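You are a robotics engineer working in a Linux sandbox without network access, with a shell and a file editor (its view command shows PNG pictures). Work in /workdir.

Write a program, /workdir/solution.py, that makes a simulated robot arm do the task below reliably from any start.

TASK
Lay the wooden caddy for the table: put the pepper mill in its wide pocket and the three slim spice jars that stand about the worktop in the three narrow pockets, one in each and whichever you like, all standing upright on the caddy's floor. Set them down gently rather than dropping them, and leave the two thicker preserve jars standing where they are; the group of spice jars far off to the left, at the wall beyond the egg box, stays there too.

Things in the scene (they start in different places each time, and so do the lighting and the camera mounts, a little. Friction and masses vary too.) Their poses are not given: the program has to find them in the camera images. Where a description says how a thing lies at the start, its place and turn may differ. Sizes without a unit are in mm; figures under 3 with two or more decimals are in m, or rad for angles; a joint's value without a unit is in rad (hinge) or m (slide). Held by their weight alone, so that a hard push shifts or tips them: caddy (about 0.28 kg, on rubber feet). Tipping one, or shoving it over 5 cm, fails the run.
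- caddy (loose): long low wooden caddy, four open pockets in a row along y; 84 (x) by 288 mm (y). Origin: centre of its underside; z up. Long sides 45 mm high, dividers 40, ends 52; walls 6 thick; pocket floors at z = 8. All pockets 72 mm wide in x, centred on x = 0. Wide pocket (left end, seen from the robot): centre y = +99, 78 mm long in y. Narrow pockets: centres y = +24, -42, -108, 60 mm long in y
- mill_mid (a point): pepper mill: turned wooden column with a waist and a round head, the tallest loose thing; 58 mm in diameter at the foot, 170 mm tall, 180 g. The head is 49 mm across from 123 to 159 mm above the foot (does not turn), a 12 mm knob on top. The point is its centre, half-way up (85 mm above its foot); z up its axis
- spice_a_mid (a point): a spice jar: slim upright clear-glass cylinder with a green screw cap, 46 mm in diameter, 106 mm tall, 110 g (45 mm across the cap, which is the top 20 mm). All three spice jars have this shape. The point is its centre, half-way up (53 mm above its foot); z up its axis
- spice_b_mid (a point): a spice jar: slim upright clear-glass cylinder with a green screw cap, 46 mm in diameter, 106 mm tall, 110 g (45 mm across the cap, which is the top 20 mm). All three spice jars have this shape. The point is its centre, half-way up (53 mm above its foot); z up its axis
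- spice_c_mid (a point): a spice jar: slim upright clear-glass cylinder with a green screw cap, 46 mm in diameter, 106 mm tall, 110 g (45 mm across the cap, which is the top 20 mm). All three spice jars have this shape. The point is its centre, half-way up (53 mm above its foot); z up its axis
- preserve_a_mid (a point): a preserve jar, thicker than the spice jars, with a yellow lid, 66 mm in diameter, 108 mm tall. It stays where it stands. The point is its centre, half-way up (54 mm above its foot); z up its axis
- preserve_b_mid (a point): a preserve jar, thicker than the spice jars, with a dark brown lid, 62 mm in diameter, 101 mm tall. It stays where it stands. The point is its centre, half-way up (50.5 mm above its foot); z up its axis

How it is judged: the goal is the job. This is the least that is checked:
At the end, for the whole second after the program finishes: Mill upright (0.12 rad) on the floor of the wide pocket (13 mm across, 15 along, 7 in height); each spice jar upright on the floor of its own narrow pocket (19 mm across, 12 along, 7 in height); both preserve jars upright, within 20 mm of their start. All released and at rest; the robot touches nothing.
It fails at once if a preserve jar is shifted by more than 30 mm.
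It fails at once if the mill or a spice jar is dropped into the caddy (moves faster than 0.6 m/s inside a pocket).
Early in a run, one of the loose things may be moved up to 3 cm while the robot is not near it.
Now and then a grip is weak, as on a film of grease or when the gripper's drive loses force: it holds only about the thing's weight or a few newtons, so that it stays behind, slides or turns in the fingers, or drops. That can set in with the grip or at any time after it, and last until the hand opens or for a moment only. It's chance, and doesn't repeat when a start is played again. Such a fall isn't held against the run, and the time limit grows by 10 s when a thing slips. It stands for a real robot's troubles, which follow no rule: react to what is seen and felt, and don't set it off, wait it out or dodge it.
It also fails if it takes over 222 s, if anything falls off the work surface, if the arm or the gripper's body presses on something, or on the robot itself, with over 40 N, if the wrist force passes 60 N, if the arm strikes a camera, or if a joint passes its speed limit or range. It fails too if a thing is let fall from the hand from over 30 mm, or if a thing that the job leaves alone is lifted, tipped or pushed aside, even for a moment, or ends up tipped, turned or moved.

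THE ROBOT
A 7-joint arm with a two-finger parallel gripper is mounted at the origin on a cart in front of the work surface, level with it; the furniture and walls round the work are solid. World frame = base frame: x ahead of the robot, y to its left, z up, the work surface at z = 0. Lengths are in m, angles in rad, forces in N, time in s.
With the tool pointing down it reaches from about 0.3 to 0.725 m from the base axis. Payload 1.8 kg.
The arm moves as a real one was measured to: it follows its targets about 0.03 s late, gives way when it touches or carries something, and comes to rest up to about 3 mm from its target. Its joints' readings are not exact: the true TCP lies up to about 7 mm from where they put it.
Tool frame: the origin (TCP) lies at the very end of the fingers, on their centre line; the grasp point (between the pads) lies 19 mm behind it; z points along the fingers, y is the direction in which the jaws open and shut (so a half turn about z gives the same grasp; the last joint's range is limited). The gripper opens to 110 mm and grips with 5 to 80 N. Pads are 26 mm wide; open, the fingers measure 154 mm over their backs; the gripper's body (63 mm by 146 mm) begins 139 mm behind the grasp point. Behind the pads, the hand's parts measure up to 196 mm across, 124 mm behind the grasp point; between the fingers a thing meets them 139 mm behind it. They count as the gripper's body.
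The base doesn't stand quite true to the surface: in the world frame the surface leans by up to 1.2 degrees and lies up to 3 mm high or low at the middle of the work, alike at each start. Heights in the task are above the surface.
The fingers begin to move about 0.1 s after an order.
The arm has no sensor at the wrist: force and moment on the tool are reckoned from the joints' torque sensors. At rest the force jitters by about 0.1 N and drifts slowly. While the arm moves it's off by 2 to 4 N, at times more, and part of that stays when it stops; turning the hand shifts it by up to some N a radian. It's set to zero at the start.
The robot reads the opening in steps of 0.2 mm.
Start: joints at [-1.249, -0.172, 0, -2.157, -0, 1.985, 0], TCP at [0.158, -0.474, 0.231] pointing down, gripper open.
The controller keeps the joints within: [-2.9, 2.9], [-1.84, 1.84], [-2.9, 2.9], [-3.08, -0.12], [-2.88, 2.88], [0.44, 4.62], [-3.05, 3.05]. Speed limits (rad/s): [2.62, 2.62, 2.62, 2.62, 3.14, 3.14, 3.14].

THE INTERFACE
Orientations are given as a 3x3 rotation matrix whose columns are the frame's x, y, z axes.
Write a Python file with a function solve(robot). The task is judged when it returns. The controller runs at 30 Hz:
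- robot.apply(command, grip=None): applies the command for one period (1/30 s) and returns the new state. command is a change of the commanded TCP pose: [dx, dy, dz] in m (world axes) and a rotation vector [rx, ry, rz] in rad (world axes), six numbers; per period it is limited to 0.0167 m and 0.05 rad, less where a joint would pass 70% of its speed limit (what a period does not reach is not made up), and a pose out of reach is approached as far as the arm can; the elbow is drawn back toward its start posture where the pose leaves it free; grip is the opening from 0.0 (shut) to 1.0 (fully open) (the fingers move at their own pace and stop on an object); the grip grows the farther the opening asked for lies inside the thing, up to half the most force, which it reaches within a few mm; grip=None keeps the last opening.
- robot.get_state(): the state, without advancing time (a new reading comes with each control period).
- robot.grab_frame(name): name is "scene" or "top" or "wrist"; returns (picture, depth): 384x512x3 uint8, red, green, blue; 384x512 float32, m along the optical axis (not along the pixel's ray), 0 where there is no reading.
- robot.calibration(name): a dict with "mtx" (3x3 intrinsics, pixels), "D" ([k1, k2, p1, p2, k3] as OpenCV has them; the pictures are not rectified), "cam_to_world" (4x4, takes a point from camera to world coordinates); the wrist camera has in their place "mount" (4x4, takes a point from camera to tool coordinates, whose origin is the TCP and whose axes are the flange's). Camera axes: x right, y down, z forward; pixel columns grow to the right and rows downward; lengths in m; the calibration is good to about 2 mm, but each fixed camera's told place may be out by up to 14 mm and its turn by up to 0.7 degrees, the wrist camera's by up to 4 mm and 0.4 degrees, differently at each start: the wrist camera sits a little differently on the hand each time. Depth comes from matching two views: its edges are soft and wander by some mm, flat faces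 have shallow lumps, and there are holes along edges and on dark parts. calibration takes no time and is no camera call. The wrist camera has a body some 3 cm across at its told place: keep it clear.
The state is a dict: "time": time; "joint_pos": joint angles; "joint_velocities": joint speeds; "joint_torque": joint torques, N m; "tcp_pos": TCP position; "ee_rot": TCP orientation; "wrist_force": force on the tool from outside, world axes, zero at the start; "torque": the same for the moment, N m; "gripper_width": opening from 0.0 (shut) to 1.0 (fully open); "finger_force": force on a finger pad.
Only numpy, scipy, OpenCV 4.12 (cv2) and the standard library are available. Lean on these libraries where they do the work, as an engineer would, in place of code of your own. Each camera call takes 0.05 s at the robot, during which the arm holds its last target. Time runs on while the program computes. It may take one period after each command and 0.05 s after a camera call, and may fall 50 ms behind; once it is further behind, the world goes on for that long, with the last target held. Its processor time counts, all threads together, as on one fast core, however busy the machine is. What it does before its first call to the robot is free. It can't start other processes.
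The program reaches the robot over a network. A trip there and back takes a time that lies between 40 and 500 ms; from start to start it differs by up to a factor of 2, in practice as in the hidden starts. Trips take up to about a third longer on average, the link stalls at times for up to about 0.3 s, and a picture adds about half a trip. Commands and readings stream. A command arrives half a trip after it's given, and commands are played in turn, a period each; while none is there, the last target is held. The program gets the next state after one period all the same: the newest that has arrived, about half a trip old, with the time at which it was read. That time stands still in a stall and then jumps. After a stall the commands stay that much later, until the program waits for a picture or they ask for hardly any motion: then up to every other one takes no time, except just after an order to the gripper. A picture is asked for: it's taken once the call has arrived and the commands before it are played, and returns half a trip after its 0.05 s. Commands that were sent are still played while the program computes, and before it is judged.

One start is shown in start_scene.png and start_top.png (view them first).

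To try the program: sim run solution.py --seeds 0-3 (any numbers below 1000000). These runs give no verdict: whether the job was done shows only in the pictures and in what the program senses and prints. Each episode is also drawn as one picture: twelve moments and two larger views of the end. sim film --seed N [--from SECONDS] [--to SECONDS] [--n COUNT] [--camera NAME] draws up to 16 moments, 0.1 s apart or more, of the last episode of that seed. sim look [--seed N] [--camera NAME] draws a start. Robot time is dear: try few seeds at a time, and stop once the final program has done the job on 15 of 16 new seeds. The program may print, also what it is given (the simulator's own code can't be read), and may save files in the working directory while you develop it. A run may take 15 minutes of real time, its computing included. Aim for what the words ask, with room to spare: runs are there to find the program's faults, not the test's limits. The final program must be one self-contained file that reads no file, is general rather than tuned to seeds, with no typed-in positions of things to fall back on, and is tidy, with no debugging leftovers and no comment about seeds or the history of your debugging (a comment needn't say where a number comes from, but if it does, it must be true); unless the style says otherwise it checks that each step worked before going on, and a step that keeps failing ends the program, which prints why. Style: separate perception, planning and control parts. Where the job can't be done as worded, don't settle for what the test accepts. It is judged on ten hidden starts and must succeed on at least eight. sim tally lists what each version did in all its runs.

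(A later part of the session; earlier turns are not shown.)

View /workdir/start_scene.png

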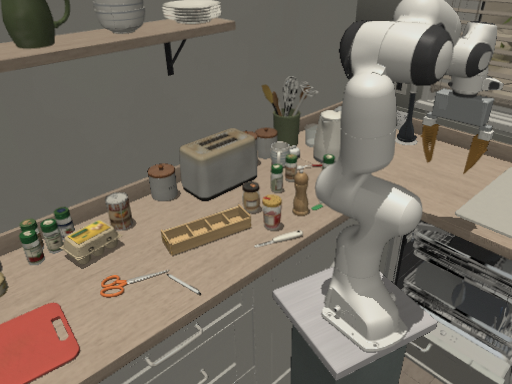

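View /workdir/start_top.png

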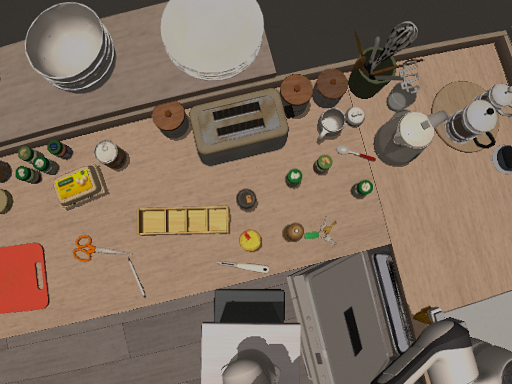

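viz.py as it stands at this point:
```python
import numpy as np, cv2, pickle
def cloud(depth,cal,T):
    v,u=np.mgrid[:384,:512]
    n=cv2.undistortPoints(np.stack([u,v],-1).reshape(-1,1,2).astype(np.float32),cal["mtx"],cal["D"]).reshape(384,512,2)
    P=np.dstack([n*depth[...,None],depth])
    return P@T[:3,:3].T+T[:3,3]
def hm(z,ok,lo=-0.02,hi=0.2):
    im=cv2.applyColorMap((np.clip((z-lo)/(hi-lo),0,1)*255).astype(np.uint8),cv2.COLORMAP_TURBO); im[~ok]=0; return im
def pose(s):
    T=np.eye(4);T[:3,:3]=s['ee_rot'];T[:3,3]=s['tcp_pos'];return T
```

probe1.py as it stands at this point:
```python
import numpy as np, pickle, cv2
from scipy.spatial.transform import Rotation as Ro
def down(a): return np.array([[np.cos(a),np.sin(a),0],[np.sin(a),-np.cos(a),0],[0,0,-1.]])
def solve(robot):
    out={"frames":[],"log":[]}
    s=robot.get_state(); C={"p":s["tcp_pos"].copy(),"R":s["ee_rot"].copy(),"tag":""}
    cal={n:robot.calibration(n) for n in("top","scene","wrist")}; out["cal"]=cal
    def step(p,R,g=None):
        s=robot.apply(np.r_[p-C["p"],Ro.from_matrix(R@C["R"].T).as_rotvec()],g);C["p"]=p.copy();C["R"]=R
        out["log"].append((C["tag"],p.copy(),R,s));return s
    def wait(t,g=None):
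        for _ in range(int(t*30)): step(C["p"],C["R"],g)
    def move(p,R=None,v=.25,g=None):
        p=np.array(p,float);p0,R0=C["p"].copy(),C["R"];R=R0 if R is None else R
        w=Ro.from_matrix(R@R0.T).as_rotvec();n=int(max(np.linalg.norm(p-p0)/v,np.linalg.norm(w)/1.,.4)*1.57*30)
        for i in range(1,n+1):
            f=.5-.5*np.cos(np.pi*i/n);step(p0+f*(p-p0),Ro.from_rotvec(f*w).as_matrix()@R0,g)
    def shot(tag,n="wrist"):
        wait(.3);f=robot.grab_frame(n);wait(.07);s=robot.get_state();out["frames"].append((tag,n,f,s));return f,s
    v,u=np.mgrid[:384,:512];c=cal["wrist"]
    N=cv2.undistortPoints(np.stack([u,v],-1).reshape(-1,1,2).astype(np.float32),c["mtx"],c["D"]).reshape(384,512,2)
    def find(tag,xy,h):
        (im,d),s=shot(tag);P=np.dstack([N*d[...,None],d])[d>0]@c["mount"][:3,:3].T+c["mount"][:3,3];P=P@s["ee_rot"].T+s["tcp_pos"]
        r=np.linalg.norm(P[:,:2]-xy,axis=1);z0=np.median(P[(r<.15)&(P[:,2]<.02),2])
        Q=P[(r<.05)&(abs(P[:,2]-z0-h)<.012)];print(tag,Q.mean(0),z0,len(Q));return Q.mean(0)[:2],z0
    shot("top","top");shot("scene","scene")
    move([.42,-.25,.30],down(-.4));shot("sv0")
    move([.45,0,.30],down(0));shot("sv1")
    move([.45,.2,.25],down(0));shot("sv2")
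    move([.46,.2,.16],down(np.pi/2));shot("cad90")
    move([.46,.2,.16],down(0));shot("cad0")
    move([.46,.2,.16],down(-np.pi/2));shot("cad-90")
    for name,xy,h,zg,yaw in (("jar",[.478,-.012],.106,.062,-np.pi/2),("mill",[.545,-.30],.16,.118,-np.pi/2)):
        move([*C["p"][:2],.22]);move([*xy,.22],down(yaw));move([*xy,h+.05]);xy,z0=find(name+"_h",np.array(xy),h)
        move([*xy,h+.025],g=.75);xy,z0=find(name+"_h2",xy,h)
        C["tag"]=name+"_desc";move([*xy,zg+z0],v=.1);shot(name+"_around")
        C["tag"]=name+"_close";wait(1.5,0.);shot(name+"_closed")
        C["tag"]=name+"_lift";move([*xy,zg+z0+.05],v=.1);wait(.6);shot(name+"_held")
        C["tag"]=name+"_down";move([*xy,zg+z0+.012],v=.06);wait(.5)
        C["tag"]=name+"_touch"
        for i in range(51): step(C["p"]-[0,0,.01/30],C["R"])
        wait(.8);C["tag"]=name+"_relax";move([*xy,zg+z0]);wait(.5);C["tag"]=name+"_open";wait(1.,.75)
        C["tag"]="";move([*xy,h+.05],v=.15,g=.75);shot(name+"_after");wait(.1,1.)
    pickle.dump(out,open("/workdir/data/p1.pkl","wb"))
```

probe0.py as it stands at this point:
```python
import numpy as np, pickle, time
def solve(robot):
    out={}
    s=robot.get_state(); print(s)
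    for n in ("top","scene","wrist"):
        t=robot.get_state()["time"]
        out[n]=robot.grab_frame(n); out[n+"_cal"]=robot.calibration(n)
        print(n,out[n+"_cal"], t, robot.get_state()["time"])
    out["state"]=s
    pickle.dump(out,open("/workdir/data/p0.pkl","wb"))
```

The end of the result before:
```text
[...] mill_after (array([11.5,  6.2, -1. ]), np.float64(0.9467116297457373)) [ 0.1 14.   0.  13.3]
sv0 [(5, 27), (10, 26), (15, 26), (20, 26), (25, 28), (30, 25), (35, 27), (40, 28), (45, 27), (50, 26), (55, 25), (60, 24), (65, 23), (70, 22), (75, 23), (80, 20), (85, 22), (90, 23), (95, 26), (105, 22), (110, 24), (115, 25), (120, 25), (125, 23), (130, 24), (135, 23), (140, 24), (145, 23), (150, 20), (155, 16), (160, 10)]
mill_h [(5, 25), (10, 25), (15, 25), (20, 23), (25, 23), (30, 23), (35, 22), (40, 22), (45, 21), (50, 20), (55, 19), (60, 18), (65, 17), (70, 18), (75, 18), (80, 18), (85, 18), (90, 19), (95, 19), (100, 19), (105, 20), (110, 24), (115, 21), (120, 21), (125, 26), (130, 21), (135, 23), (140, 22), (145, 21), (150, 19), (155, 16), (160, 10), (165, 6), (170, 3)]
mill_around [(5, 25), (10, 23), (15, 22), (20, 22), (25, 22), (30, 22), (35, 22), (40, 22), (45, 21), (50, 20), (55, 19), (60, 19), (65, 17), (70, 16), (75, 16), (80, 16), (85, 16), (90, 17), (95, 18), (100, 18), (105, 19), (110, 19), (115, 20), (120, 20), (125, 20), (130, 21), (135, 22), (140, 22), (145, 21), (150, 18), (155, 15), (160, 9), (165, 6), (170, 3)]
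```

```bash
cd /workdir; for s in $(seq 10 39); do sim look --seed $s --camera top; done | awk '{print $2}' > looks.txt; python3 -c "
import cv2,numpy as np
f=open('looks.txt').read().split()
ims=[]
for i,n in enumerate(f):
    a=cv2.imread(n)[95:275,70:430].copy();cv2.putText(a,str(10+i),(3,170),0,.6,(0,0,255),2);ims.append(a)
cv2.imwrite('m.png',np.vstack([np.hstack(ims[i:i+5]) for i in range(0,30,5)]))
"
```

View /workdir/m.png

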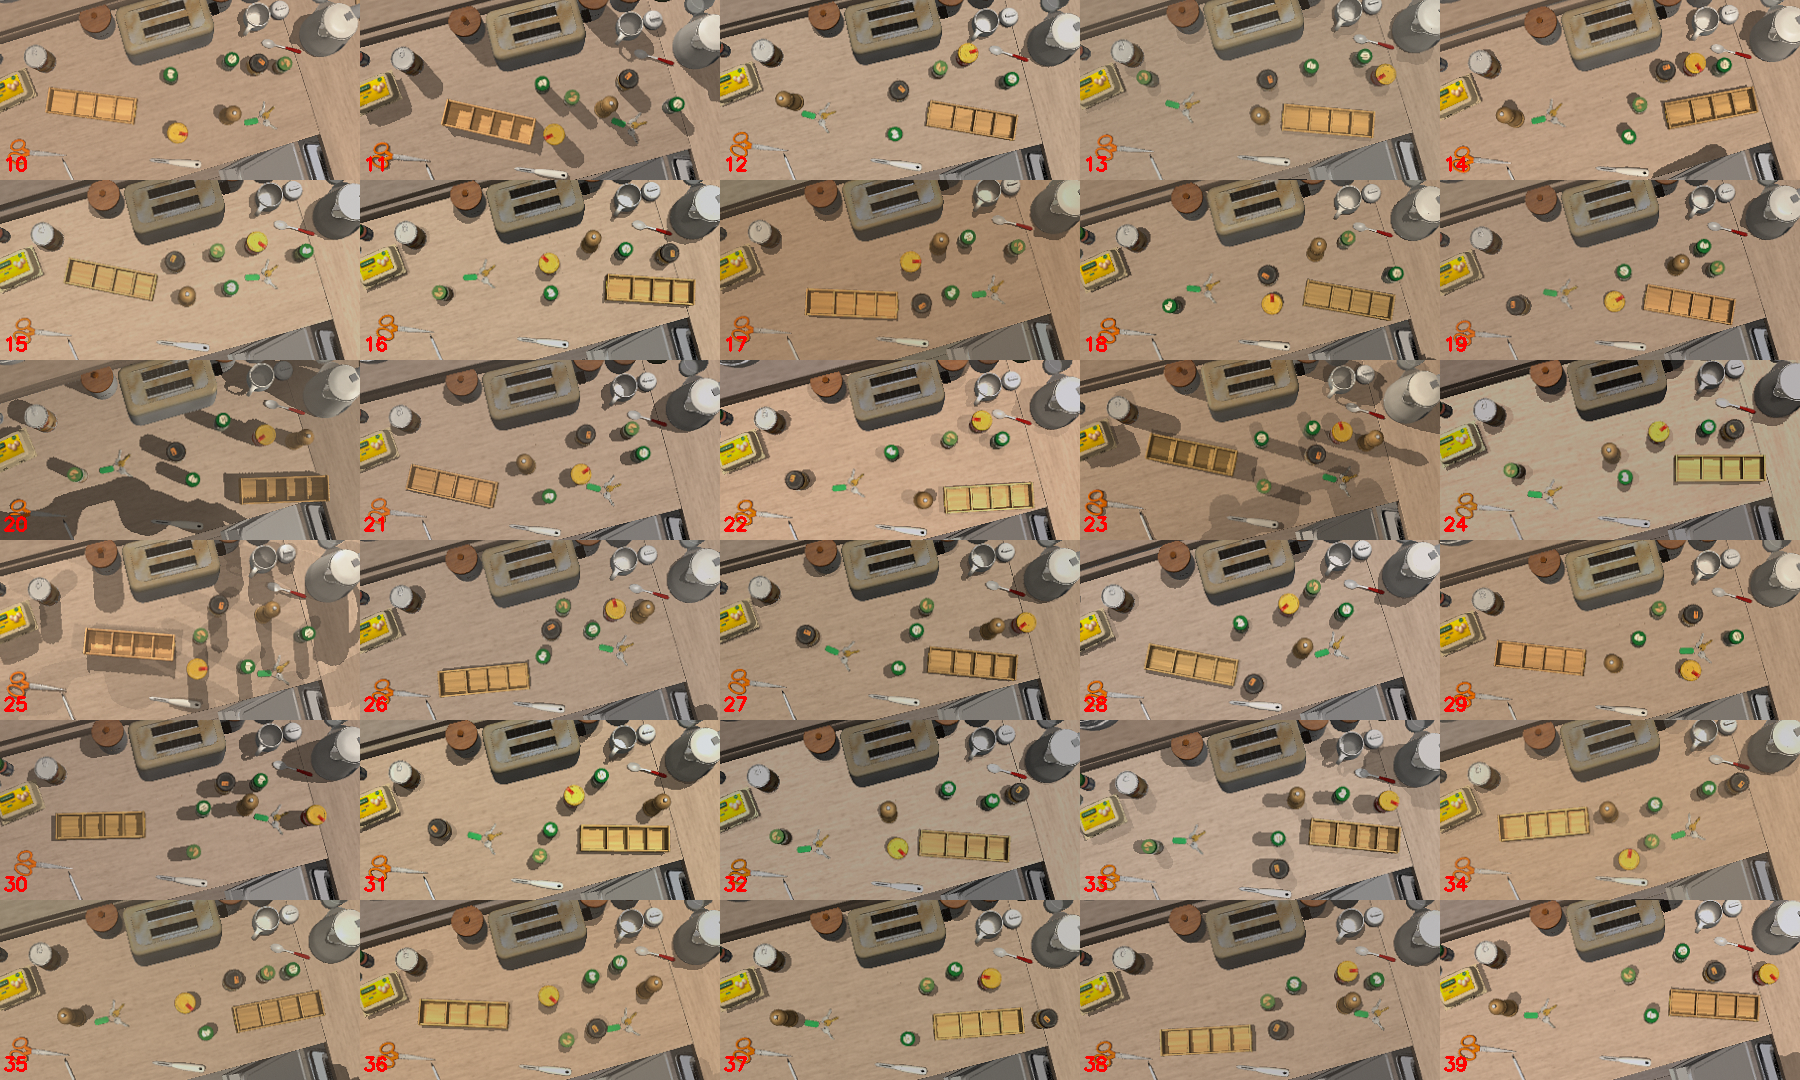

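```bash
cd /workdir; mkdir -p src; cat > src/a_model.py <<'E'
"""Lay the caddy: the pepper mill into its wide pocket, three spice jars into the narrow ones.

Parts: model (known shapes), perception, planning, control, and the job that ties them together.
All poses are in the surface frame: the base frame, leaned so that the worktop is z = 0.
A hand pose is (x, y, z, yaw, tilt): the jaws stay level and the hand tilts about their axis.
"""
from dataclasses import dataclass, field

import cv2
import numpy as np
from scipy import ndimage
from scipy.optimize import least_squares
from scipy.spatial.transform import Rotation

cv2.setNumThreads(1)


class Failure(Exception):
    """A step did not work; the message says why."""


# ======================================================================================
# Model
# ======================================================================================

UP = np.array([0.0, 0.0, 1.0])
REACH = (0.28, 0.76)        # loose things are looked for between these distances from the base
FULL_OPENING = 0.110
PAD_HALF_WIDTH = 0.013
GRASP_DEPTH = 0.019         # the grasp point lies this far behind the TCP


def transform(rotation, position):
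    matrix = np.eye(4)
    matrix[:3, :3], matrix[:3, 3] = rotation, position
    return matrix


def apply_transform(matrix, points):
    return points @ matrix[:3, :3].T + matrix[:3, 3]


def unit(vector):
    return vector / np.linalg.norm(vector)


def turn_between(a, b):
    """The smallest rotation that takes direction a to direction b."""
    return Rotation.align_vectors([b], [a])[0].as_matrix()


def hand_rotation(poses):
    """Tool orientation of one hand pose or of an array of them."""
    yaw, tilt = poses[..., 3], poses[..., 4]
    cy, sy, ct, st = np.cos(yaw), np.sin(yaw), np.cos(tilt), np.sin(tilt)
    return np.stack([np.stack([cy * ct, sy, cy * st], -1),
                     np.stack([sy * ct, -cy, sy * st], -1),
                     np.stack([st, 0 * st, -ct], -1)], -2)


def raised(pose, height):
    return pose + [0, 0, height, 0, 0]


def backed_off(pose, distance):
    """The hand pose drawn back along the fingers."""
    return pose - np.r_[distance * hand_rotation(pose)[:, 2], 0, 0]


def box_distance(excess):
    """Signed distance to a box, from the excess over its half sizes along each axis."""
    outside = np.sqrt(sum(np.maximum(e, 0) ** 2 for e in excess))
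    return outside + np.minimum(np.maximum.reduce(excess), 0)


class Shape:
    """A solid of revolution, given by (height, radius) pairs from the foot up."""
    CELL, PAD = 0.0005, 0.06

    def __init__(self, name, profile, grasp_height=None, grip_width=None):
        self.name, self.grasp_height, self.grip_width = name, grasp_height, grip_width
        heights, radii = np.array(profile).T
        self.height, self.radius = heights[-1], radii.max()
        h = np.arange(-self.PAD, self.height + self.PAD, self.CELL)
        r = np.arange(0, self.radius + self.PAD, self.CELL)
        solid = r < np.interp(h, heights, radii, left=0, right=0)[:, None]
        edt = ndimage.distance_transform_edt
        self._table = np.where(solid, 0.5 - edt(solid), edt(~solid) - 0.5) * self.CELL

    def surface_distance(self, along, across):
        index = [(along + self.PAD) / self.CELL, across / self.CELL]
        return ndimage.map_coordinates(self._table, index, order=1, mode="nearest")


SPICE = Shape("spice jar", [(0, .023), (.085, .023), (.086, .0225), (.106, .0225)], .080, .046)
MILL = Shape("pepper mill", [(0, .029), (.040, .028), (.080, .020), (.110, .025), (.118, .020),
                             (.125, .0235), (.140, .0245), (.150, .021), (.157, .015),
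                             (.161, .006), (.170, .005)], .137, .049)
PRESERVE = Shape("preserve jar", [(0, .033), (.108, .033)])


@dataclass(eq=False)
class Thing:
    """A jar or the mill: the centre of its foot and the direction from there to its top."""
    shape: Shape
    foot: np.ndarray
    axis: np.ndarray = field(default_factory=UP.copy)

    @property
    def centre(self):
        return self.foot + self.axis * self.shape.height / 2

    @property
    def lean(self):
        return np.arccos(np.clip(self.axis[2], -1, 1))

    def moved(self, matrix):
        return Thing(self.shape, apply_transform(matrix, self.foot), matrix[:3, :3] @ self.axis)

    def _cylindrical(self, points):
        offset = points - self.foot
        along = offset @ self.axis
        square = np.einsum("...i,...i", offset, offset)
        return along, np.sqrt(np.maximum(square - along ** 2, 0))

    def surface_distance(self, points):
        """Signed distance to the true outline; it levels off at Shape.PAD."""
        return self.shape.surface_distance(*self._cylindrical(points))

    def distance(self, points):
        """Signed distance to the bounding cylinder."""
        along, across = self._cylindrical(points)
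        half = self.shape.height / 2
        return box_distance([across - self.shape.radius, np.abs(along - half) - half])


@dataclass(eq=False)
class Caddy:
    """The caddy's origin on the surface and its turn."""
    x: float
    y: float
    yaw: float

    HALF_X, HALF_Y, HEIGHT, FLOOR, DIVIDER_HEIGHT = 0.042, 0.144, 0.052, 0.008, 0.040
    WIDE, NARROW = 0.099, (-0.108, -0.042, 0.024)
    SIDE_WALL, CROSS_WALLS = 0.039, (-0.141, -0.075, -0.009, 0.057, 0.141)

    def local(self, points):
        c, s = np.cos(self.yaw), np.sin(self.yaw)
        dx, dy = points[..., 0] - self.x, points[..., 1] - self.y
        return c * dx + s * dy, c * dy - s * dx

    def pocket(self, along):
        """Centre of the floor of the pocket at this place along the caddy."""
        return np.array([self.x - along * np.sin(self.yaw), self.y + along * np.cos(self.yaw),
                         self.FLOOR])

    def distance(self, points):
        """Signed distance to the bounding box."""
        x, y = self.local(points)
        return box_distance([np.abs(x) - self.HALF_X, np.abs(y) - self.HALF_Y,
                             points[..., 2] - self.HEIGHT])

    def wall_distance(self, points):
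        """Distance, seen from above, to the nearest wall's centre line."""
        x, y = self.local(points)
        over_x = np.abs(x) - self.SIDE_WALL
        over_y = np.abs(y) - self.CROSS_WALLS[-1]
        to_cross = np.minimum.reduce([np.abs(y - wall) for wall in self.CROSS_WALLS])
        return np.minimum(np.hypot(over_x, np.maximum(over_y, 0)),
                          np.hypot(to_cross, np.maximum(over_x, 0)))


E
cat > src/b_perception.py <<'E'
# ======================================================================================
# Perception
# ======================================================================================

class Camera:
    """Turns a camera's frames into coloured points in its own coordinates."""

    def __init__(self, calibration):
        rows, columns = np.mgrid[:384, :512].astype(np.float32)
        pixels = np.stack([columns, rows], -1).reshape(-1, 1, 2)
        rays = cv2.undistortPoints(pixels, np.asarray(calibration["mtx"]),
                                   np.asarray(calibration["D"])).reshape(384, 512, 2)
        self.rays = np.dstack([rays, np.ones((384, 512))])
        self.pose = np.array(calibration["mount" if "mount" in calibration else "cam_to_world"])

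    def points(self, frame):
        """Points and colours, without the stray readings that float between near and far."""
        picture, depth = frame
        window = np.ones((3, 3), np.uint8)
        nearest = cv2.erode(np.where(depth > 0, depth, np.float32(9)), window)
        valid = (depth > 0) & (cv2.dilate(depth, window) - nearest < 0.06 * depth)
        return self.rays[valid] * depth[valid, None], picture[valid]


def fit_surface(points):
    """Coefficients (a, b, c) of the worktop's plane z = a x + b y + c."""
    near = points[::11]
    near = near[(np.abs(near[:, 2]) < 0.05) & (near[:, 0] > 0.2)]
    if len(near) < 200:
        raise Failure("the worktop is not in view")
    design = np.c_[near[:, :2], np.ones(len(near))]
    plane = np.array([0, 0, np.percentile(near[:, 2], 35)])
    for band in (0.015, 0.008, 0.005, 0.003, 0.003):
        inside = np.abs(design @ plane - near[:, 2]) < band
        plane = np.linalg.lstsq(design[inside], near[inside, 2], rcond=None)[0]
    return plane


def plane_normal(plane):
    return unit(np.array([-plane[0], -plane[1], 1.0]))


class View:
    """Coloured points whose z is the height above the worktop as seen in that same picture."""

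    def __init__(self, points, colours):
        self.plane = fit_surface(points)
        self.points, self.colours = points.copy(), colours
        self.points[:, 2] -= self.surface_level(points)

    def surface_level(self, points):
        """The z at which this picture shows the worktop under the points."""
        return points[..., :2] @ self.plane[:2] + self.plane[2]


def top_view(camera, frame, shift):
    """The overhead picture, levelled on the worktop and shifted sideways."""
    points, colours = camera.points(frame)
    level = turn_between(plane_normal(fit_surface(apply_transform(camera.pose, points))), UP)
    pose = transform(level @ camera.pose[:3, :3], camera.pose[:3, 3] + np.r_[shift, 0])
    return View(apply_transform(pose, points), colours)


def on_fingers(points, opening):
    """Which of these points, in tool coordinates, belong to the hand."""
    x, y, z = points.T
    return (((z < 0.012) & (np.abs(x) < 0.03) & (np.abs(y) > opening / 2 - 0.005)
             & (np.abs(y) < opening / 2 + 0.022 - 0.35 * z)) | (z < -0.105))


def mount_error(points):
    """Sideways error of the wrist camera's mount, from the open fingers in tool coordinates."""
    x, y, z = points.T
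    half = FULL_OPENING / 2
    errors = []
    for side in (1, -1):
        finger = (z > -0.09) & (z < -0.03) & (np.abs(x) < 0.03) & (np.abs(side * y - half) < 0.03)
        inner = finger & (np.abs(x) < 0.005)
        front = finger & (np.abs(side * y - half - 0.012) < 0.004)
        if min(inner.sum(), front.sum()) < 30:
            raise Failure("the wrist camera does not show the fingers")
        errors.append([np.median(x[front]) - PAD_HALF_WIDTH, np.median(y[inner]) - side * half, 0])
    return np.mean(errors, axis=0)


def green_share(colours):
    hue, saturation, _ = cv2.cvtColor(colours[None], cv2.COLOR_RGB2HSV)[0].T
    return np.mean((hue > 36) & (hue < 90) & (saturation > 60))


def patches(points, cell):
    """Groups of points that hang together seen from above: (indices, outline) for each."""
    if len(points) == 0:
        return
    origin = points[:, :2].min(0) - 2 * cell
    i, j = ((points[:, :2] - origin) / cell).astype(int).T
    grid = np.zeros((i.max() + 3, j.max() + 3), np.uint8)
    grid[i, j] = 1
    grid = cv2.morphologyEx(grid, cv2.MORPH_CLOSE, np.ones((3, 3), np.uint8))
    count, labels = cv2.connectedComponents(grid)
    for label in range(1, count):
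        members = np.flatnonzero(labels[i, j] == label)
        if len(members) >= 25:
            yield members, cv2.convexHull(points[members, :2].astype(np.float32))


def within_reach(points):
    radius = np.hypot(points[..., 0], points[..., 1])
    return (radius > REACH[0]) & (radius < REACH[1]) & (points[..., 0] > 0.25)


def find_standing(view, floor=0.0):
    """The jars and the mill that stand upright at this level and whose whole top is in view."""
    height = view.points[:, 2] - floor
    tall = (height > 0.085) & (height < 0.26) & (np.abs(view.points[:, :2]).max(1) < 0.9)
    points, colours, height = view.points[tall], view.colours[tall], height[tall]
    things = []
    for members, _ in patches(points, 0.003):
        top = np.percentile(height[members], 80)
        is_mill = 0.140 < top < 0.175
        if not (is_mill or 0.092 < top < 0.120):
            continue
        crown = members[height[members] > (0.136 if is_mill else top - 0.007)]
        outline = cv2.convexHull(points[crown, :2].astype(np.float32) * 1000)
        moments = cv2.moments(outline)
        short, long = np.sort(cv2.minAreaRect(outline)[1]) / 1000
        if short < 0.026 or long > 0.08 or short < 0.72 * long:
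            continue
        foot = np.r_[np.array([moments["m10"], moments["m01"]]) / moments["m00"] / 1000, floor]
        is_green = green_share(colours[crown]) > 0.12
        if not within_reach(foot):
            continue
        if long < 0.058 and (is_mill or is_green):
            things.append(Thing(MILL if is_mill else SPICE, foot))
        elif short > 0.045 and not (is_mill or is_green):
            things.append(Thing(PRESERVE, foot))
    return things


def wall_points(view, things):
    """Points at the height of the caddy's rim that belong to none of the things."""
    points = view.points[(view.points[:, 2] > 0.024) & (view.points[:, 2] < 0.06)]
    for thing in things:
        points = points[thing.distance(points) > 0.008]
    return points


def thinned(points, count):
    return points[::len(points) // count + 1]


def fit_caddy(points, guess, search):
    """The caddy's pose near a guess, and the share of the nearby points that it explains."""
    points = points[guess.distance(points) < search + 0.008]
    if len(points) < 80:
        return guess, 0.0
    sample = thinned(points, 300)
    steps = np.linspace(-search, search, 2 * int(search / 0.005) + 1)
    dx, dy, turn = (a.reshape(-1, 1) for a in np.meshgrid(steps, steps, 4 * steps[::2]))
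    trials = Caddy(guess.x + dx, guess.y + dy, guess.yaw + turn)
    best = np.argmin(np.minimum(trials.wall_distance(sample), 0.01).sum(1))
    start = np.array([trials.x[best, 0], trials.y[best, 0], trials.yaw[best, 0]])
    sample = thinned(points, 2000)

    def residual(pose):
        prior = (pose - [guess.x, guess.y, guess.yaw]) * [0.5, 0.5, 0.3]
        return np.r_[Caddy(*pose).wall_distance(sample), prior]

    caddy = Caddy(*least_squares(residual, start, loss="cauchy", f_scale=0.004,
                                 x_scale=[1, 1, 10], max_nfev=25).x)
    nearby = sample[caddy.distance(sample) < 0.012]
    return caddy, np.sum(caddy.wall_distance(nearby) < 0.007) / max(len(nearby), 1)


def find_caddy(view, things):
    """The caddy in the overhead view: a rim of its length, with the wide pocket to the left."""
    points = wall_points(view, things)
    points = points[within_reach(points)]
    fits = []
    for members, outline in patches(points, 0.006):
        corners = cv2.boxPoints(cv2.minAreaRect(outline))
        side = max(corners[1] - corners[0], corners[2] - corners[1], key=np.linalg.norm)
        if abs(np.linalg.norm(side) - 2 * Caddy.HALF_Y) < 0.08:
            side = side * np.sign(side[1])
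            guess = Caddy(*corners.mean(0).astype(float), float(np.arctan2(-side[0], side[1])))
            fits.append(fit_caddy(points[members], guess, 0.04))
    caddy, share = max(fits, key=lambda fit: fit[1], default=(None, 0))
    if share < 0.7:
        raise Failure("the caddy is not in the overhead picture")
    return caddy


def fit_held(points, guess):
    """A thing between the jaws, in tool coordinates: it can only slide and turn in their plane.

    Returns the thing and the share of the points that lie on it.
    """
    pivot = guess.shape.grasp_height

    def thing(values):
        axis = np.array([np.sin(values[2]), 0, -np.cos(values[2])])
        return Thing(guess.shape, np.array([values[0], 0, values[1]]) - pivot * axis, axis)

    sample = thinned(points, 1200)
    x, _, z = guess.foot + pivot * guess.axis
    tilt = np.arctan2(guess.axis[0], -guess.axis[2])
    fits = [least_squares(lambda values: thing(values).surface_distance(sample),
                          [x, z + slide, tilt], loss="cauchy", f_scale=0.002,
                          x_scale=[1, 1, 20], max_nfev=25) for slide in (0, 0.02)]
    held = thing(min(fits, key=lambda fit: fit.cost).x)
    return held, np.mean(np.abs(held.surface_distance(sample)) < 0.005)


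E
cat src/a_model.py src/b_perception.py > perc.py
cat > t1.py <<'E'
from perc import *
import pickle,time
from viz import pose
np.set_printoptions(precision=1,suppress=True,linewidth=200)
o=pickle.load(open('data/p1.pkl','rb'));top=Camera(o['cal']['top']);wr=Camera(o['cal']['wrist'])
t=time.process_time();v=top_view(top,o['frames'][0][2],np.zeros(2));th=find_standing(v);print(time.process_time()-t);cad=find_caddy(v,th);print(time.process_time()-t)
print([(t.shape.name,t.foot*1e3) for t in th],cad)
e=mount_error(apply_transform(wr.pose,wr.points(o['frames'][2][2])[0]));print(e*1e3);wr.pose[:3,3]-=e
ims=[]
for tag,n,f,s in o['frames'][2:]:
    t=time.process_time()
    P,c=wr.points(f);P=apply_transform(wr.pose,P);k=~on_fingers(P,s['gripper_width']*.11);P=P[k];c=c[k]
    v=View(apply_transform(pose(s),P),c);t1=time.process_time();ws=find_standing(v);t2=time.process_time()
    cd,sh=fit_caddy(wall_points(v,[Thing(x.shape,x.foot+[.015,-.01,0]) for x in th]),cad,.035);t3=time.process_time()
    print(tag,[(t.shape.name[:3],t.foot[:2]*1e3) for t in ws],np.array([cd.x,cd.y,cd.yaw])*1e3,round(sh,2),np.diff([t,t1,t2,t3])*1e3)
    if tag.split('_')[-1] in('closed','held','around'):
        sp=SPICE if 'jar' in tag else MILL;g=Thing(sp,np.array([0,0,sp.grasp_height-.019]),-UP)
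        Q=P[(g.distance(P)<.03)&(v.points[:,2]>.012)];h,sh=fit_held(Q,g);print('   held',h.foot*1e3,h.axis*1e3,sh,len(Q),time.process_time()-t3)
    if sh>.5 and tag[:2] in('sv','ca'):
        im=cv2.resize(f[0][...,::-1],None,fx=2,fy=2,interpolation=cv2.INTER_CUBIC);Ti=np.linalg.inv(pose(s)@wr.pose)
        def pr(x,y,z):
            p=cd.pocket(y)+x*np.array([np.cos(cd.yaw),np.sin(cd.yaw),0]);p[2]=z+v.surface_level(p)
            u=cv2.projectPoints(apply_transform(Ti,p)[None],np.zeros(3),np.zeros(3),o['cal']['wrist']['mtx'],o['cal']['wrist']['D'])[0].ravel();return tuple(np.round(u*2+.5).astype(int))
        for x in(-.039,.039):cv2.line(im,pr(x,-.141,.045),pr(x,.141,.045),(0,0,255))
        for y in cd.CROSS_WALLS:z=.052 if abs(y)>.1 else .04;cv2.line(im,pr(-.039,y,z),pr(.039,y,z),(0,0,255))
        ims.append(im)
cv2.imwrite('m.png',np.vstack([np.hstack(ims[-4:-2]),np.hstack(ims[-2:])]))
E
OMP_NUM_THREADS=1 python3 t1.py
```

View /workdir/m.png

```text
0.08841116199999999
0.23583616699999987
[('spice jar', array([ 572.9, -170.4,    0. ])), ('spice jar', array([610. , -44.2,   0. ])), ('preserve jar', array([ 620.1, -243.4,    0. ]))] Caddy(x=np.float64(0.7179064617613333), y=np.float64(0.03640735645979638), yaw=np.float64(0.21721194071703107))
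[0.6 0.2 0. ]
sv0 [('spi', array([494.2, -21.8])), ('spi', array([ 586.5, -165.2]))] [717.9  36.4 217.2] 0.0 [47.5 16.7  2.6]
sv1 [('spi', array([494.8, -16.9])), ('spi', array([ 588. , -160.6]))] [717.9  36.4 217.2] 0.0 [56.3 17.9  3.6]
sv2 [] [717.9  36.4 217.2] 0.0 [52.4 12.6  3.9]
cad90 [] [694.2  21.5 -43.3] 1.0 [51.8 10.3 50.1]
cad0 [] [717.9  36.4 217.2] 0.0 [52.9 14.4  7.1]
cad-90 [] [724.2  34.7 203.2] 1.0 [50.6 12.3 60.6]
jar_h [('spi', array([493.5, -19.8])), ('spi', array([619., -38.]))] [737.8   0.9 260. ] 1.0 [53.  18.2 82.6]
jar_h2 [('spi', array([493.5, -20.2])), ('spi', array([619. , -38.2]))] [737.8   0.9 267.1] 1.0 [47.2 18.5 75.5]
jar_around [('spi', array([492.5, -20.3]))] [717.9  36.4 217.2] 0.0 [59.9 18.   6.5]
   held [-4.2  0.  61.9] [    6.7     0.  -1000. ] 0.9965307892454467 9219 0.040016842
jar_closed [] [717.9  36.4 217.2] 0.0 [55.5 15.   3.7]
   held [-4.2  0.  61.8] [    7.9     0.  -1000. ] 0.996548748921484 8110 0.03314326800000034
jar_held [('spi', array([618.9, -38. ]))] [733.   19.6 265.4] 1.0 [40.3 17.1 62.5]
   held [-3.9  0.  61.8] [    6.2     0.  -1000. ] 0.9991304347826087 8046 0.029694393000000208
jar_after [('spi', array([494.3, -19.6])), ('spi', array([619.3, -37.3]))] [738.2   1.3 269. ] 1.0 [42.8 15.5 57.4]
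mill_h [('pep', array([ 564. , -308.6])), ('spi', array([ 585.4, -165.7])), ('pre', array([ 659.3, -145. ]))] [717.9  36.4 217.2] 0.0 [40.9 16.4  3.6]
mill_h2 [('pep', array([ 564.8, -307.5])), ('spi', array([ 585.4, -169. ]))] [717.9  36.4 217.2] 0.0 [43.4 15.   2.5]
mill_around [('pep', array([ 563.4, -307.8]))] [717.9  36.4 217.2] 0.0 [44.6 16.6  3.6]
   held [ -9.9   0.  118.4] [  44.2    0.  -999. ] 0.9982030548068284 8897 0.03229124199999989
mill_closed [] [717.9  36.4 217.2] 0.0 [48.1 11.6  2.5]
   held [ -9.8   0.  118.2] [  43.6    0.  -999. ] 0.9982949701619779 8206 0.0373706330000001
mill_held [] [717.9  36.4 217.2] 0.0 [42.6 14.1  2.5]
   held [ -9.4   0.  118.3] [  40.9    0.  -999.2] 0.9991445680068435 8183 0.03977431099999995
mill_after [('pep', array([ 564.1, -308.2])), ('spi', array([ 585. , -166.4]))] [717.9  36.4 217.2] 0.0 [41.4 17.   3.6]
Traceback (most recent call last):
  File "/workdir/t1.py", line 27, in <module>
    cv2.imwrite('m.png',np.vstack([np.hstack(ims[-4:-2]),np.hstack(ims[-2:])]))
                                   ~~~~~~~~~^^^^^^^^^^^^
ValueError: need at least one array to concatenate
```

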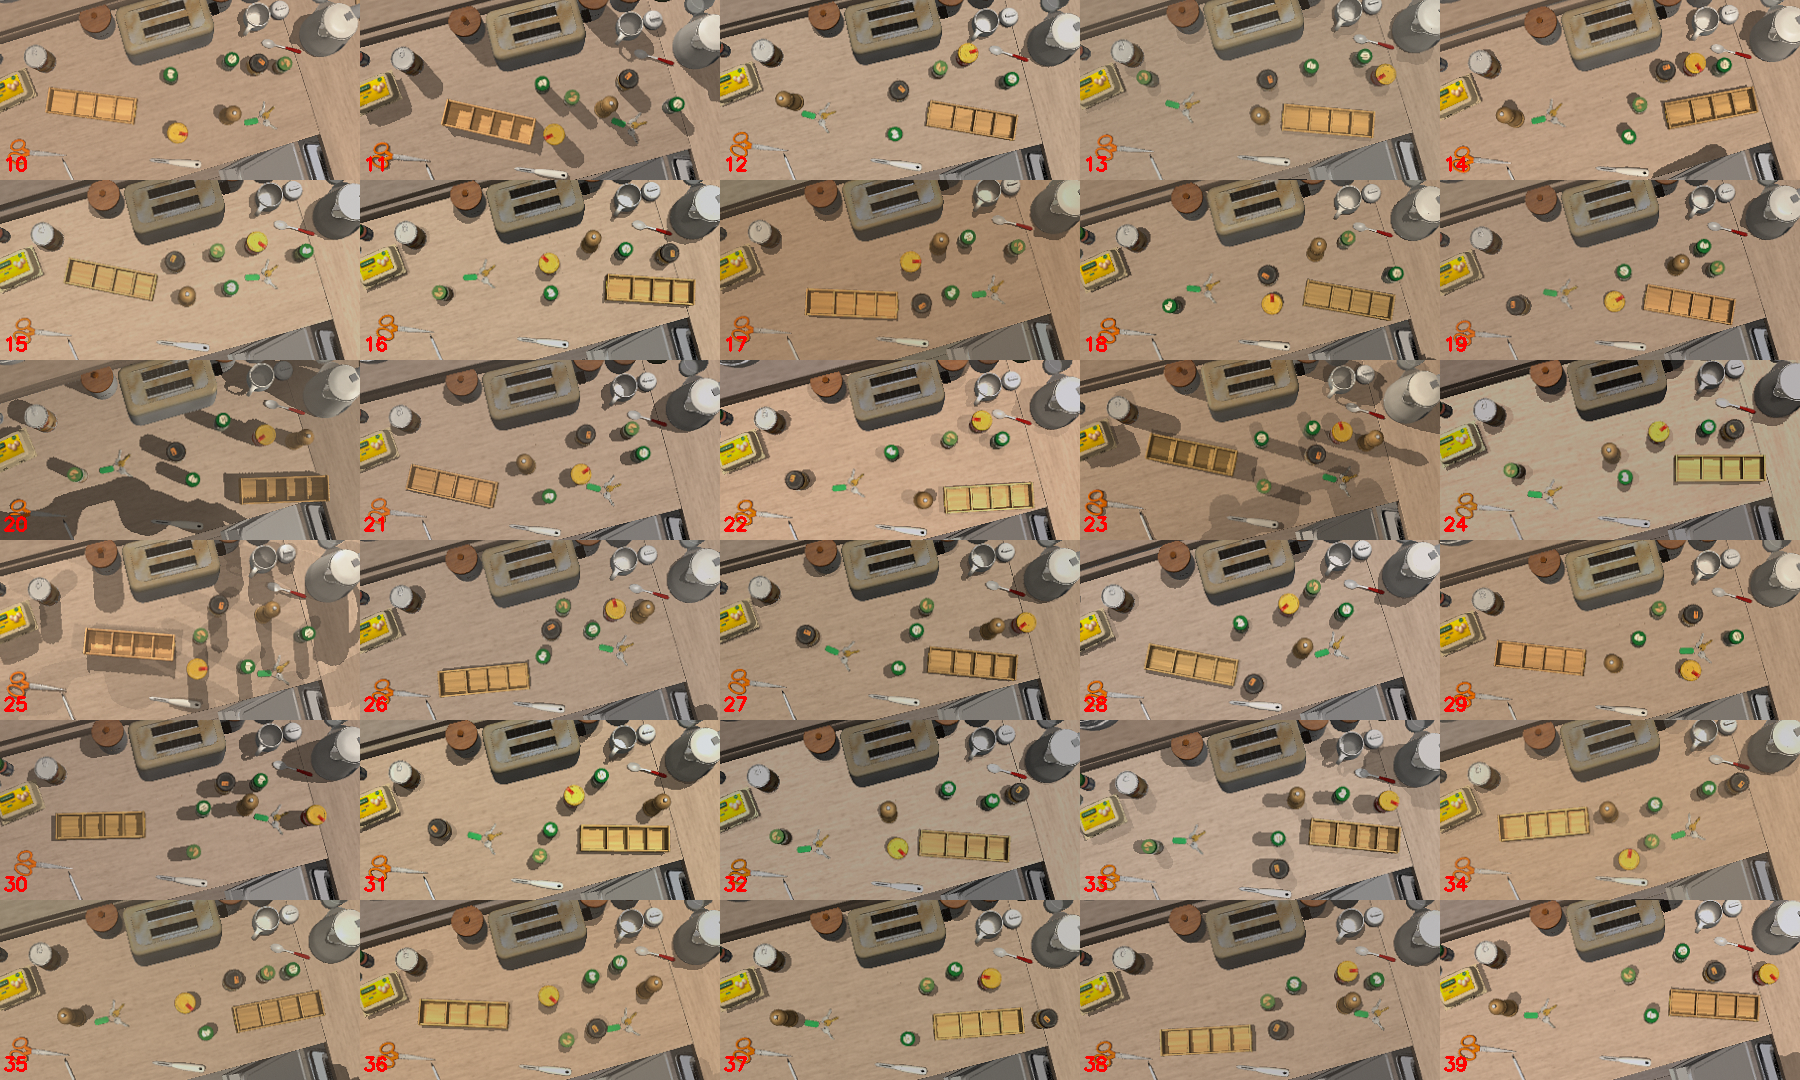

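```bash
cd /workdir; cat > t2.py <<'E'
from perc import *
import pickle,time
from viz import pose
np.set_printoptions(precision=1,suppress=True,linewidth=200)
o=pickle.load(open('data/p1.pkl','rb'));top=Camera(o['cal']['top']);wr=Camera(o['cal']['wrist'])
for fr in (o['frames'][0][2],pickle.load(open('data/p0.pkl','rb'))['top']):
  v=top_view(top,fr,np.zeros(2));P=v.points;k=(P[:,2]>.075)&(P[:,2]<.26)&within_reach(P);P=P[k];C=v.colours[k]
  for m,ol in patches(P,.005):
    h=P[m,2];t=np.percentile(h,80);r=[]
    for d in (.007,.015,.03):
        c=m[h>t-d];r.append((len(c),np.sort(cv2.minAreaRect(P[c,:2].astype('f4')*1e3)[1]),round(green_share(C[c]),2)))
    print(P[m].mean(0)*1e3,round(t*1e3),r)
ims=[]
for tag,n,f,s in o['frames'][2:]:
    if tag not in('sv1','jar_h','jar_h2','jar_around','mill_h','mill_h2','mill_around','jar_after'):continue
    P,c=wr.points(f);P=apply_transform(wr.pose,P);k=~on_fingers(P,s['gripper_width']*.11);P=P[k];c=c[k]
    v=View(apply_transform(pose(s),P),c);t=min(find_standing(v),key=lambda t:np.linalg.norm(t.foot[:2]-s['tcp_pos'][:2]))
    im=cv2.resize(f[0][...,::-1],None,fx=4,fy=4,interpolation=cv2.INTER_CUBIC);Ti=np.linalg.inv(pose(s)@wr.pose)
    for z,r in ([(.106,.0225),(0,.023)] if t.shape is SPICE else [(.17,.006),(.14,.0245),(0,.029)]):
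        a=np.linspace(0,6.28,40);p=t.foot+np.c_[r*np.cos(a),r*np.sin(a),0*a]+plane_normal(v.plane)*z;p[:,2]+=v.surface_level(p)
        u=cv2.projectPoints(apply_transform(Ti,p),np.zeros(3),np.zeros(3),o['cal']['wrist']['mtx'],o['cal']['wrist']['D'])[0].reshape(-1,2)*4+1.5
        for q in u:cv2.circle(im,tuple(np.round(q).astype(int)),1,(0,0,255),-1)
    c=u.mean(0).astype(int);im=im[c[1]-160:c[1]+440,c[0]-250:c[0]+250].copy();cv2.putText(im,tag,(5,20),0,.7,(255,0,0),2);ims.append(im)
cv2.imwrite('m.png',np.vstack([np.hstack(ims[:4]),np.hstack(ims[4:])]))
E
OMP_NUM_THREADS=1 python3 t2.py
```

View /workdir/m.png

```text
[480.4 -26.2  94.9] 101 [(77, array([23.9, 33.1]), np.float64(0.51)), (105, array([30.4, 36.5]), np.float64(0.59)), (125, array([33.8, 36.9]), np.float64(0.62))]
[ 548.4 -308.3  132.8] 156 [(80, array([20.2, 39. ]), np.float64(0.0)), (111, array([25.1, 42.6]), np.float64(0.0)), (149, array([32. , 43.1]), np.float64(0.0))]
[ 572.  -169.    97.8] 107 [(86, array([30.6, 30.8]), np.float64(0.3)), (127, array([34.2, 37.1]), np.float64(0.51)), (177, array([41.6, 47.1]), np.float64(0.58))]
[608.9 -45.1  95.1] 102 [(88, array([27.4, 34.4]), np.float64(0.45)), (111, array([30.6, 37. ]), np.float64(0.55)), (141, array([37.6, 41.4]), np.float64(0.62))]
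[ 620.  -243.5   94.1] 100 [(209, array([46.8, 51.5]), np.float64(0.0)), (262, array([50.2, 57.9]), np.float64(0.0)), (302, array([52.6, 62.2]), np.float64(0.0))]
[ 658.  -140.    99.6] 107 [(166, array([40.6, 43.4]), np.float64(0.0)), (223, array([49.5, 50.2]), np.float64(0.0)), (268, array([54.5, 57.4]), np.float64(0.0))]
[709.2  41.7 164.4] 188 [(1337, array([ 87. , 253.7]), np.float64(0.0)), (1606, array([ 89.5, 261. ]), np.float64(0.0)), (1902, array([ 91.2, 267.5]), np.float64(0.0))]
[485.8 -25.   97.5] 104 [(102, array([29.1, 34.3]), np.float64(0.54)), (136, array([33.2, 39.3]), np.float64(0.63)), (164, array([38.4, 44. ]), np.float64(0.66))]
[ 550.4 -308.5  133.5] 154 [(68, array([20.6, 31.2]), np.float64(0.0)), (101, array([25.4, 37.3]), np.float64(0.0)), (132, array([30.5, 46.5]), np.float64(0.0))]
[ 572.8 -168.4   99.4] 109 [(95, array([31.9, 35.1]), np.float64(0.36)), (136, array([36.7, 39.1]), np.float64(0.54)), (178, array([41.4, 48.1]), np.float64(0.61))]
[ 622.9 -244.1   92.9] 98 [(210, array([46.7, 53.7]), np.float64(0.0)), (260, array([50.9, 58.5]), np.float64(0.0)), (296, array([56.7, 61.6]), np.float64(0.0))]
[607.6 -44.5  94.7] 102 [(64, array([25.1, 27.4]), np.float64(0.3)), (90, array([29.5, 30.6]), np.float64(0.41)), (112, array([30.1, 38.5]), np.float64(0.53))]
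[ 661.1 -138.7  100.8] 107 [(177, array([43.7, 48.3]), np.float64(0.0)), (221, array([48. , 49.9]), np.float64(0.0)), (259, array([52.9, 55.3]), np.float64(0.0))]
[709.3  42.9 165.4] 188 [(1349, array([ 84.8, 254.3]), np.float64(0.0)), (1629, array([ 91.1, 258.2]), np.float64(0.0)), (1940, array([ 92.2, 266.4]), np.float64(0.0))]
```

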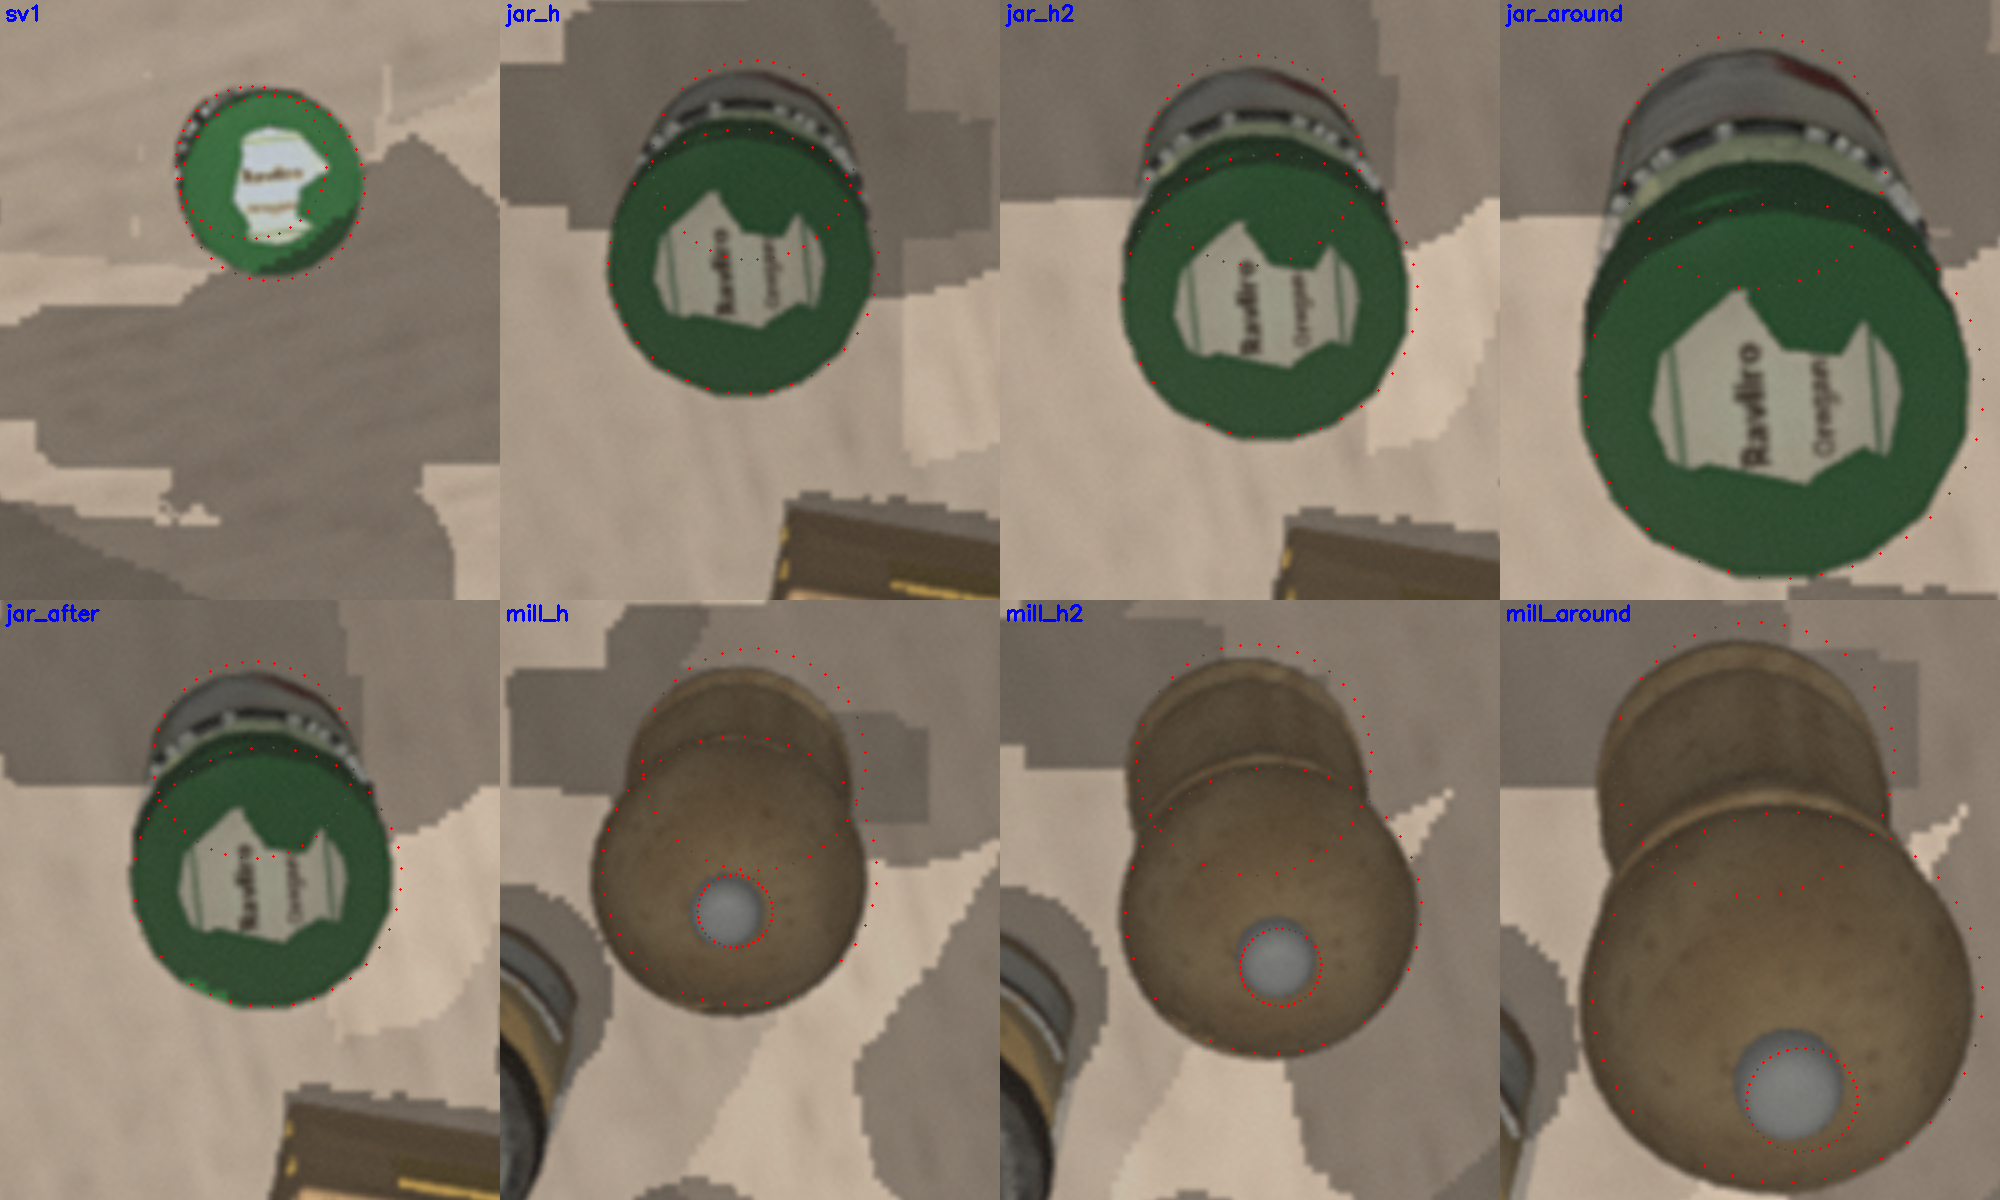

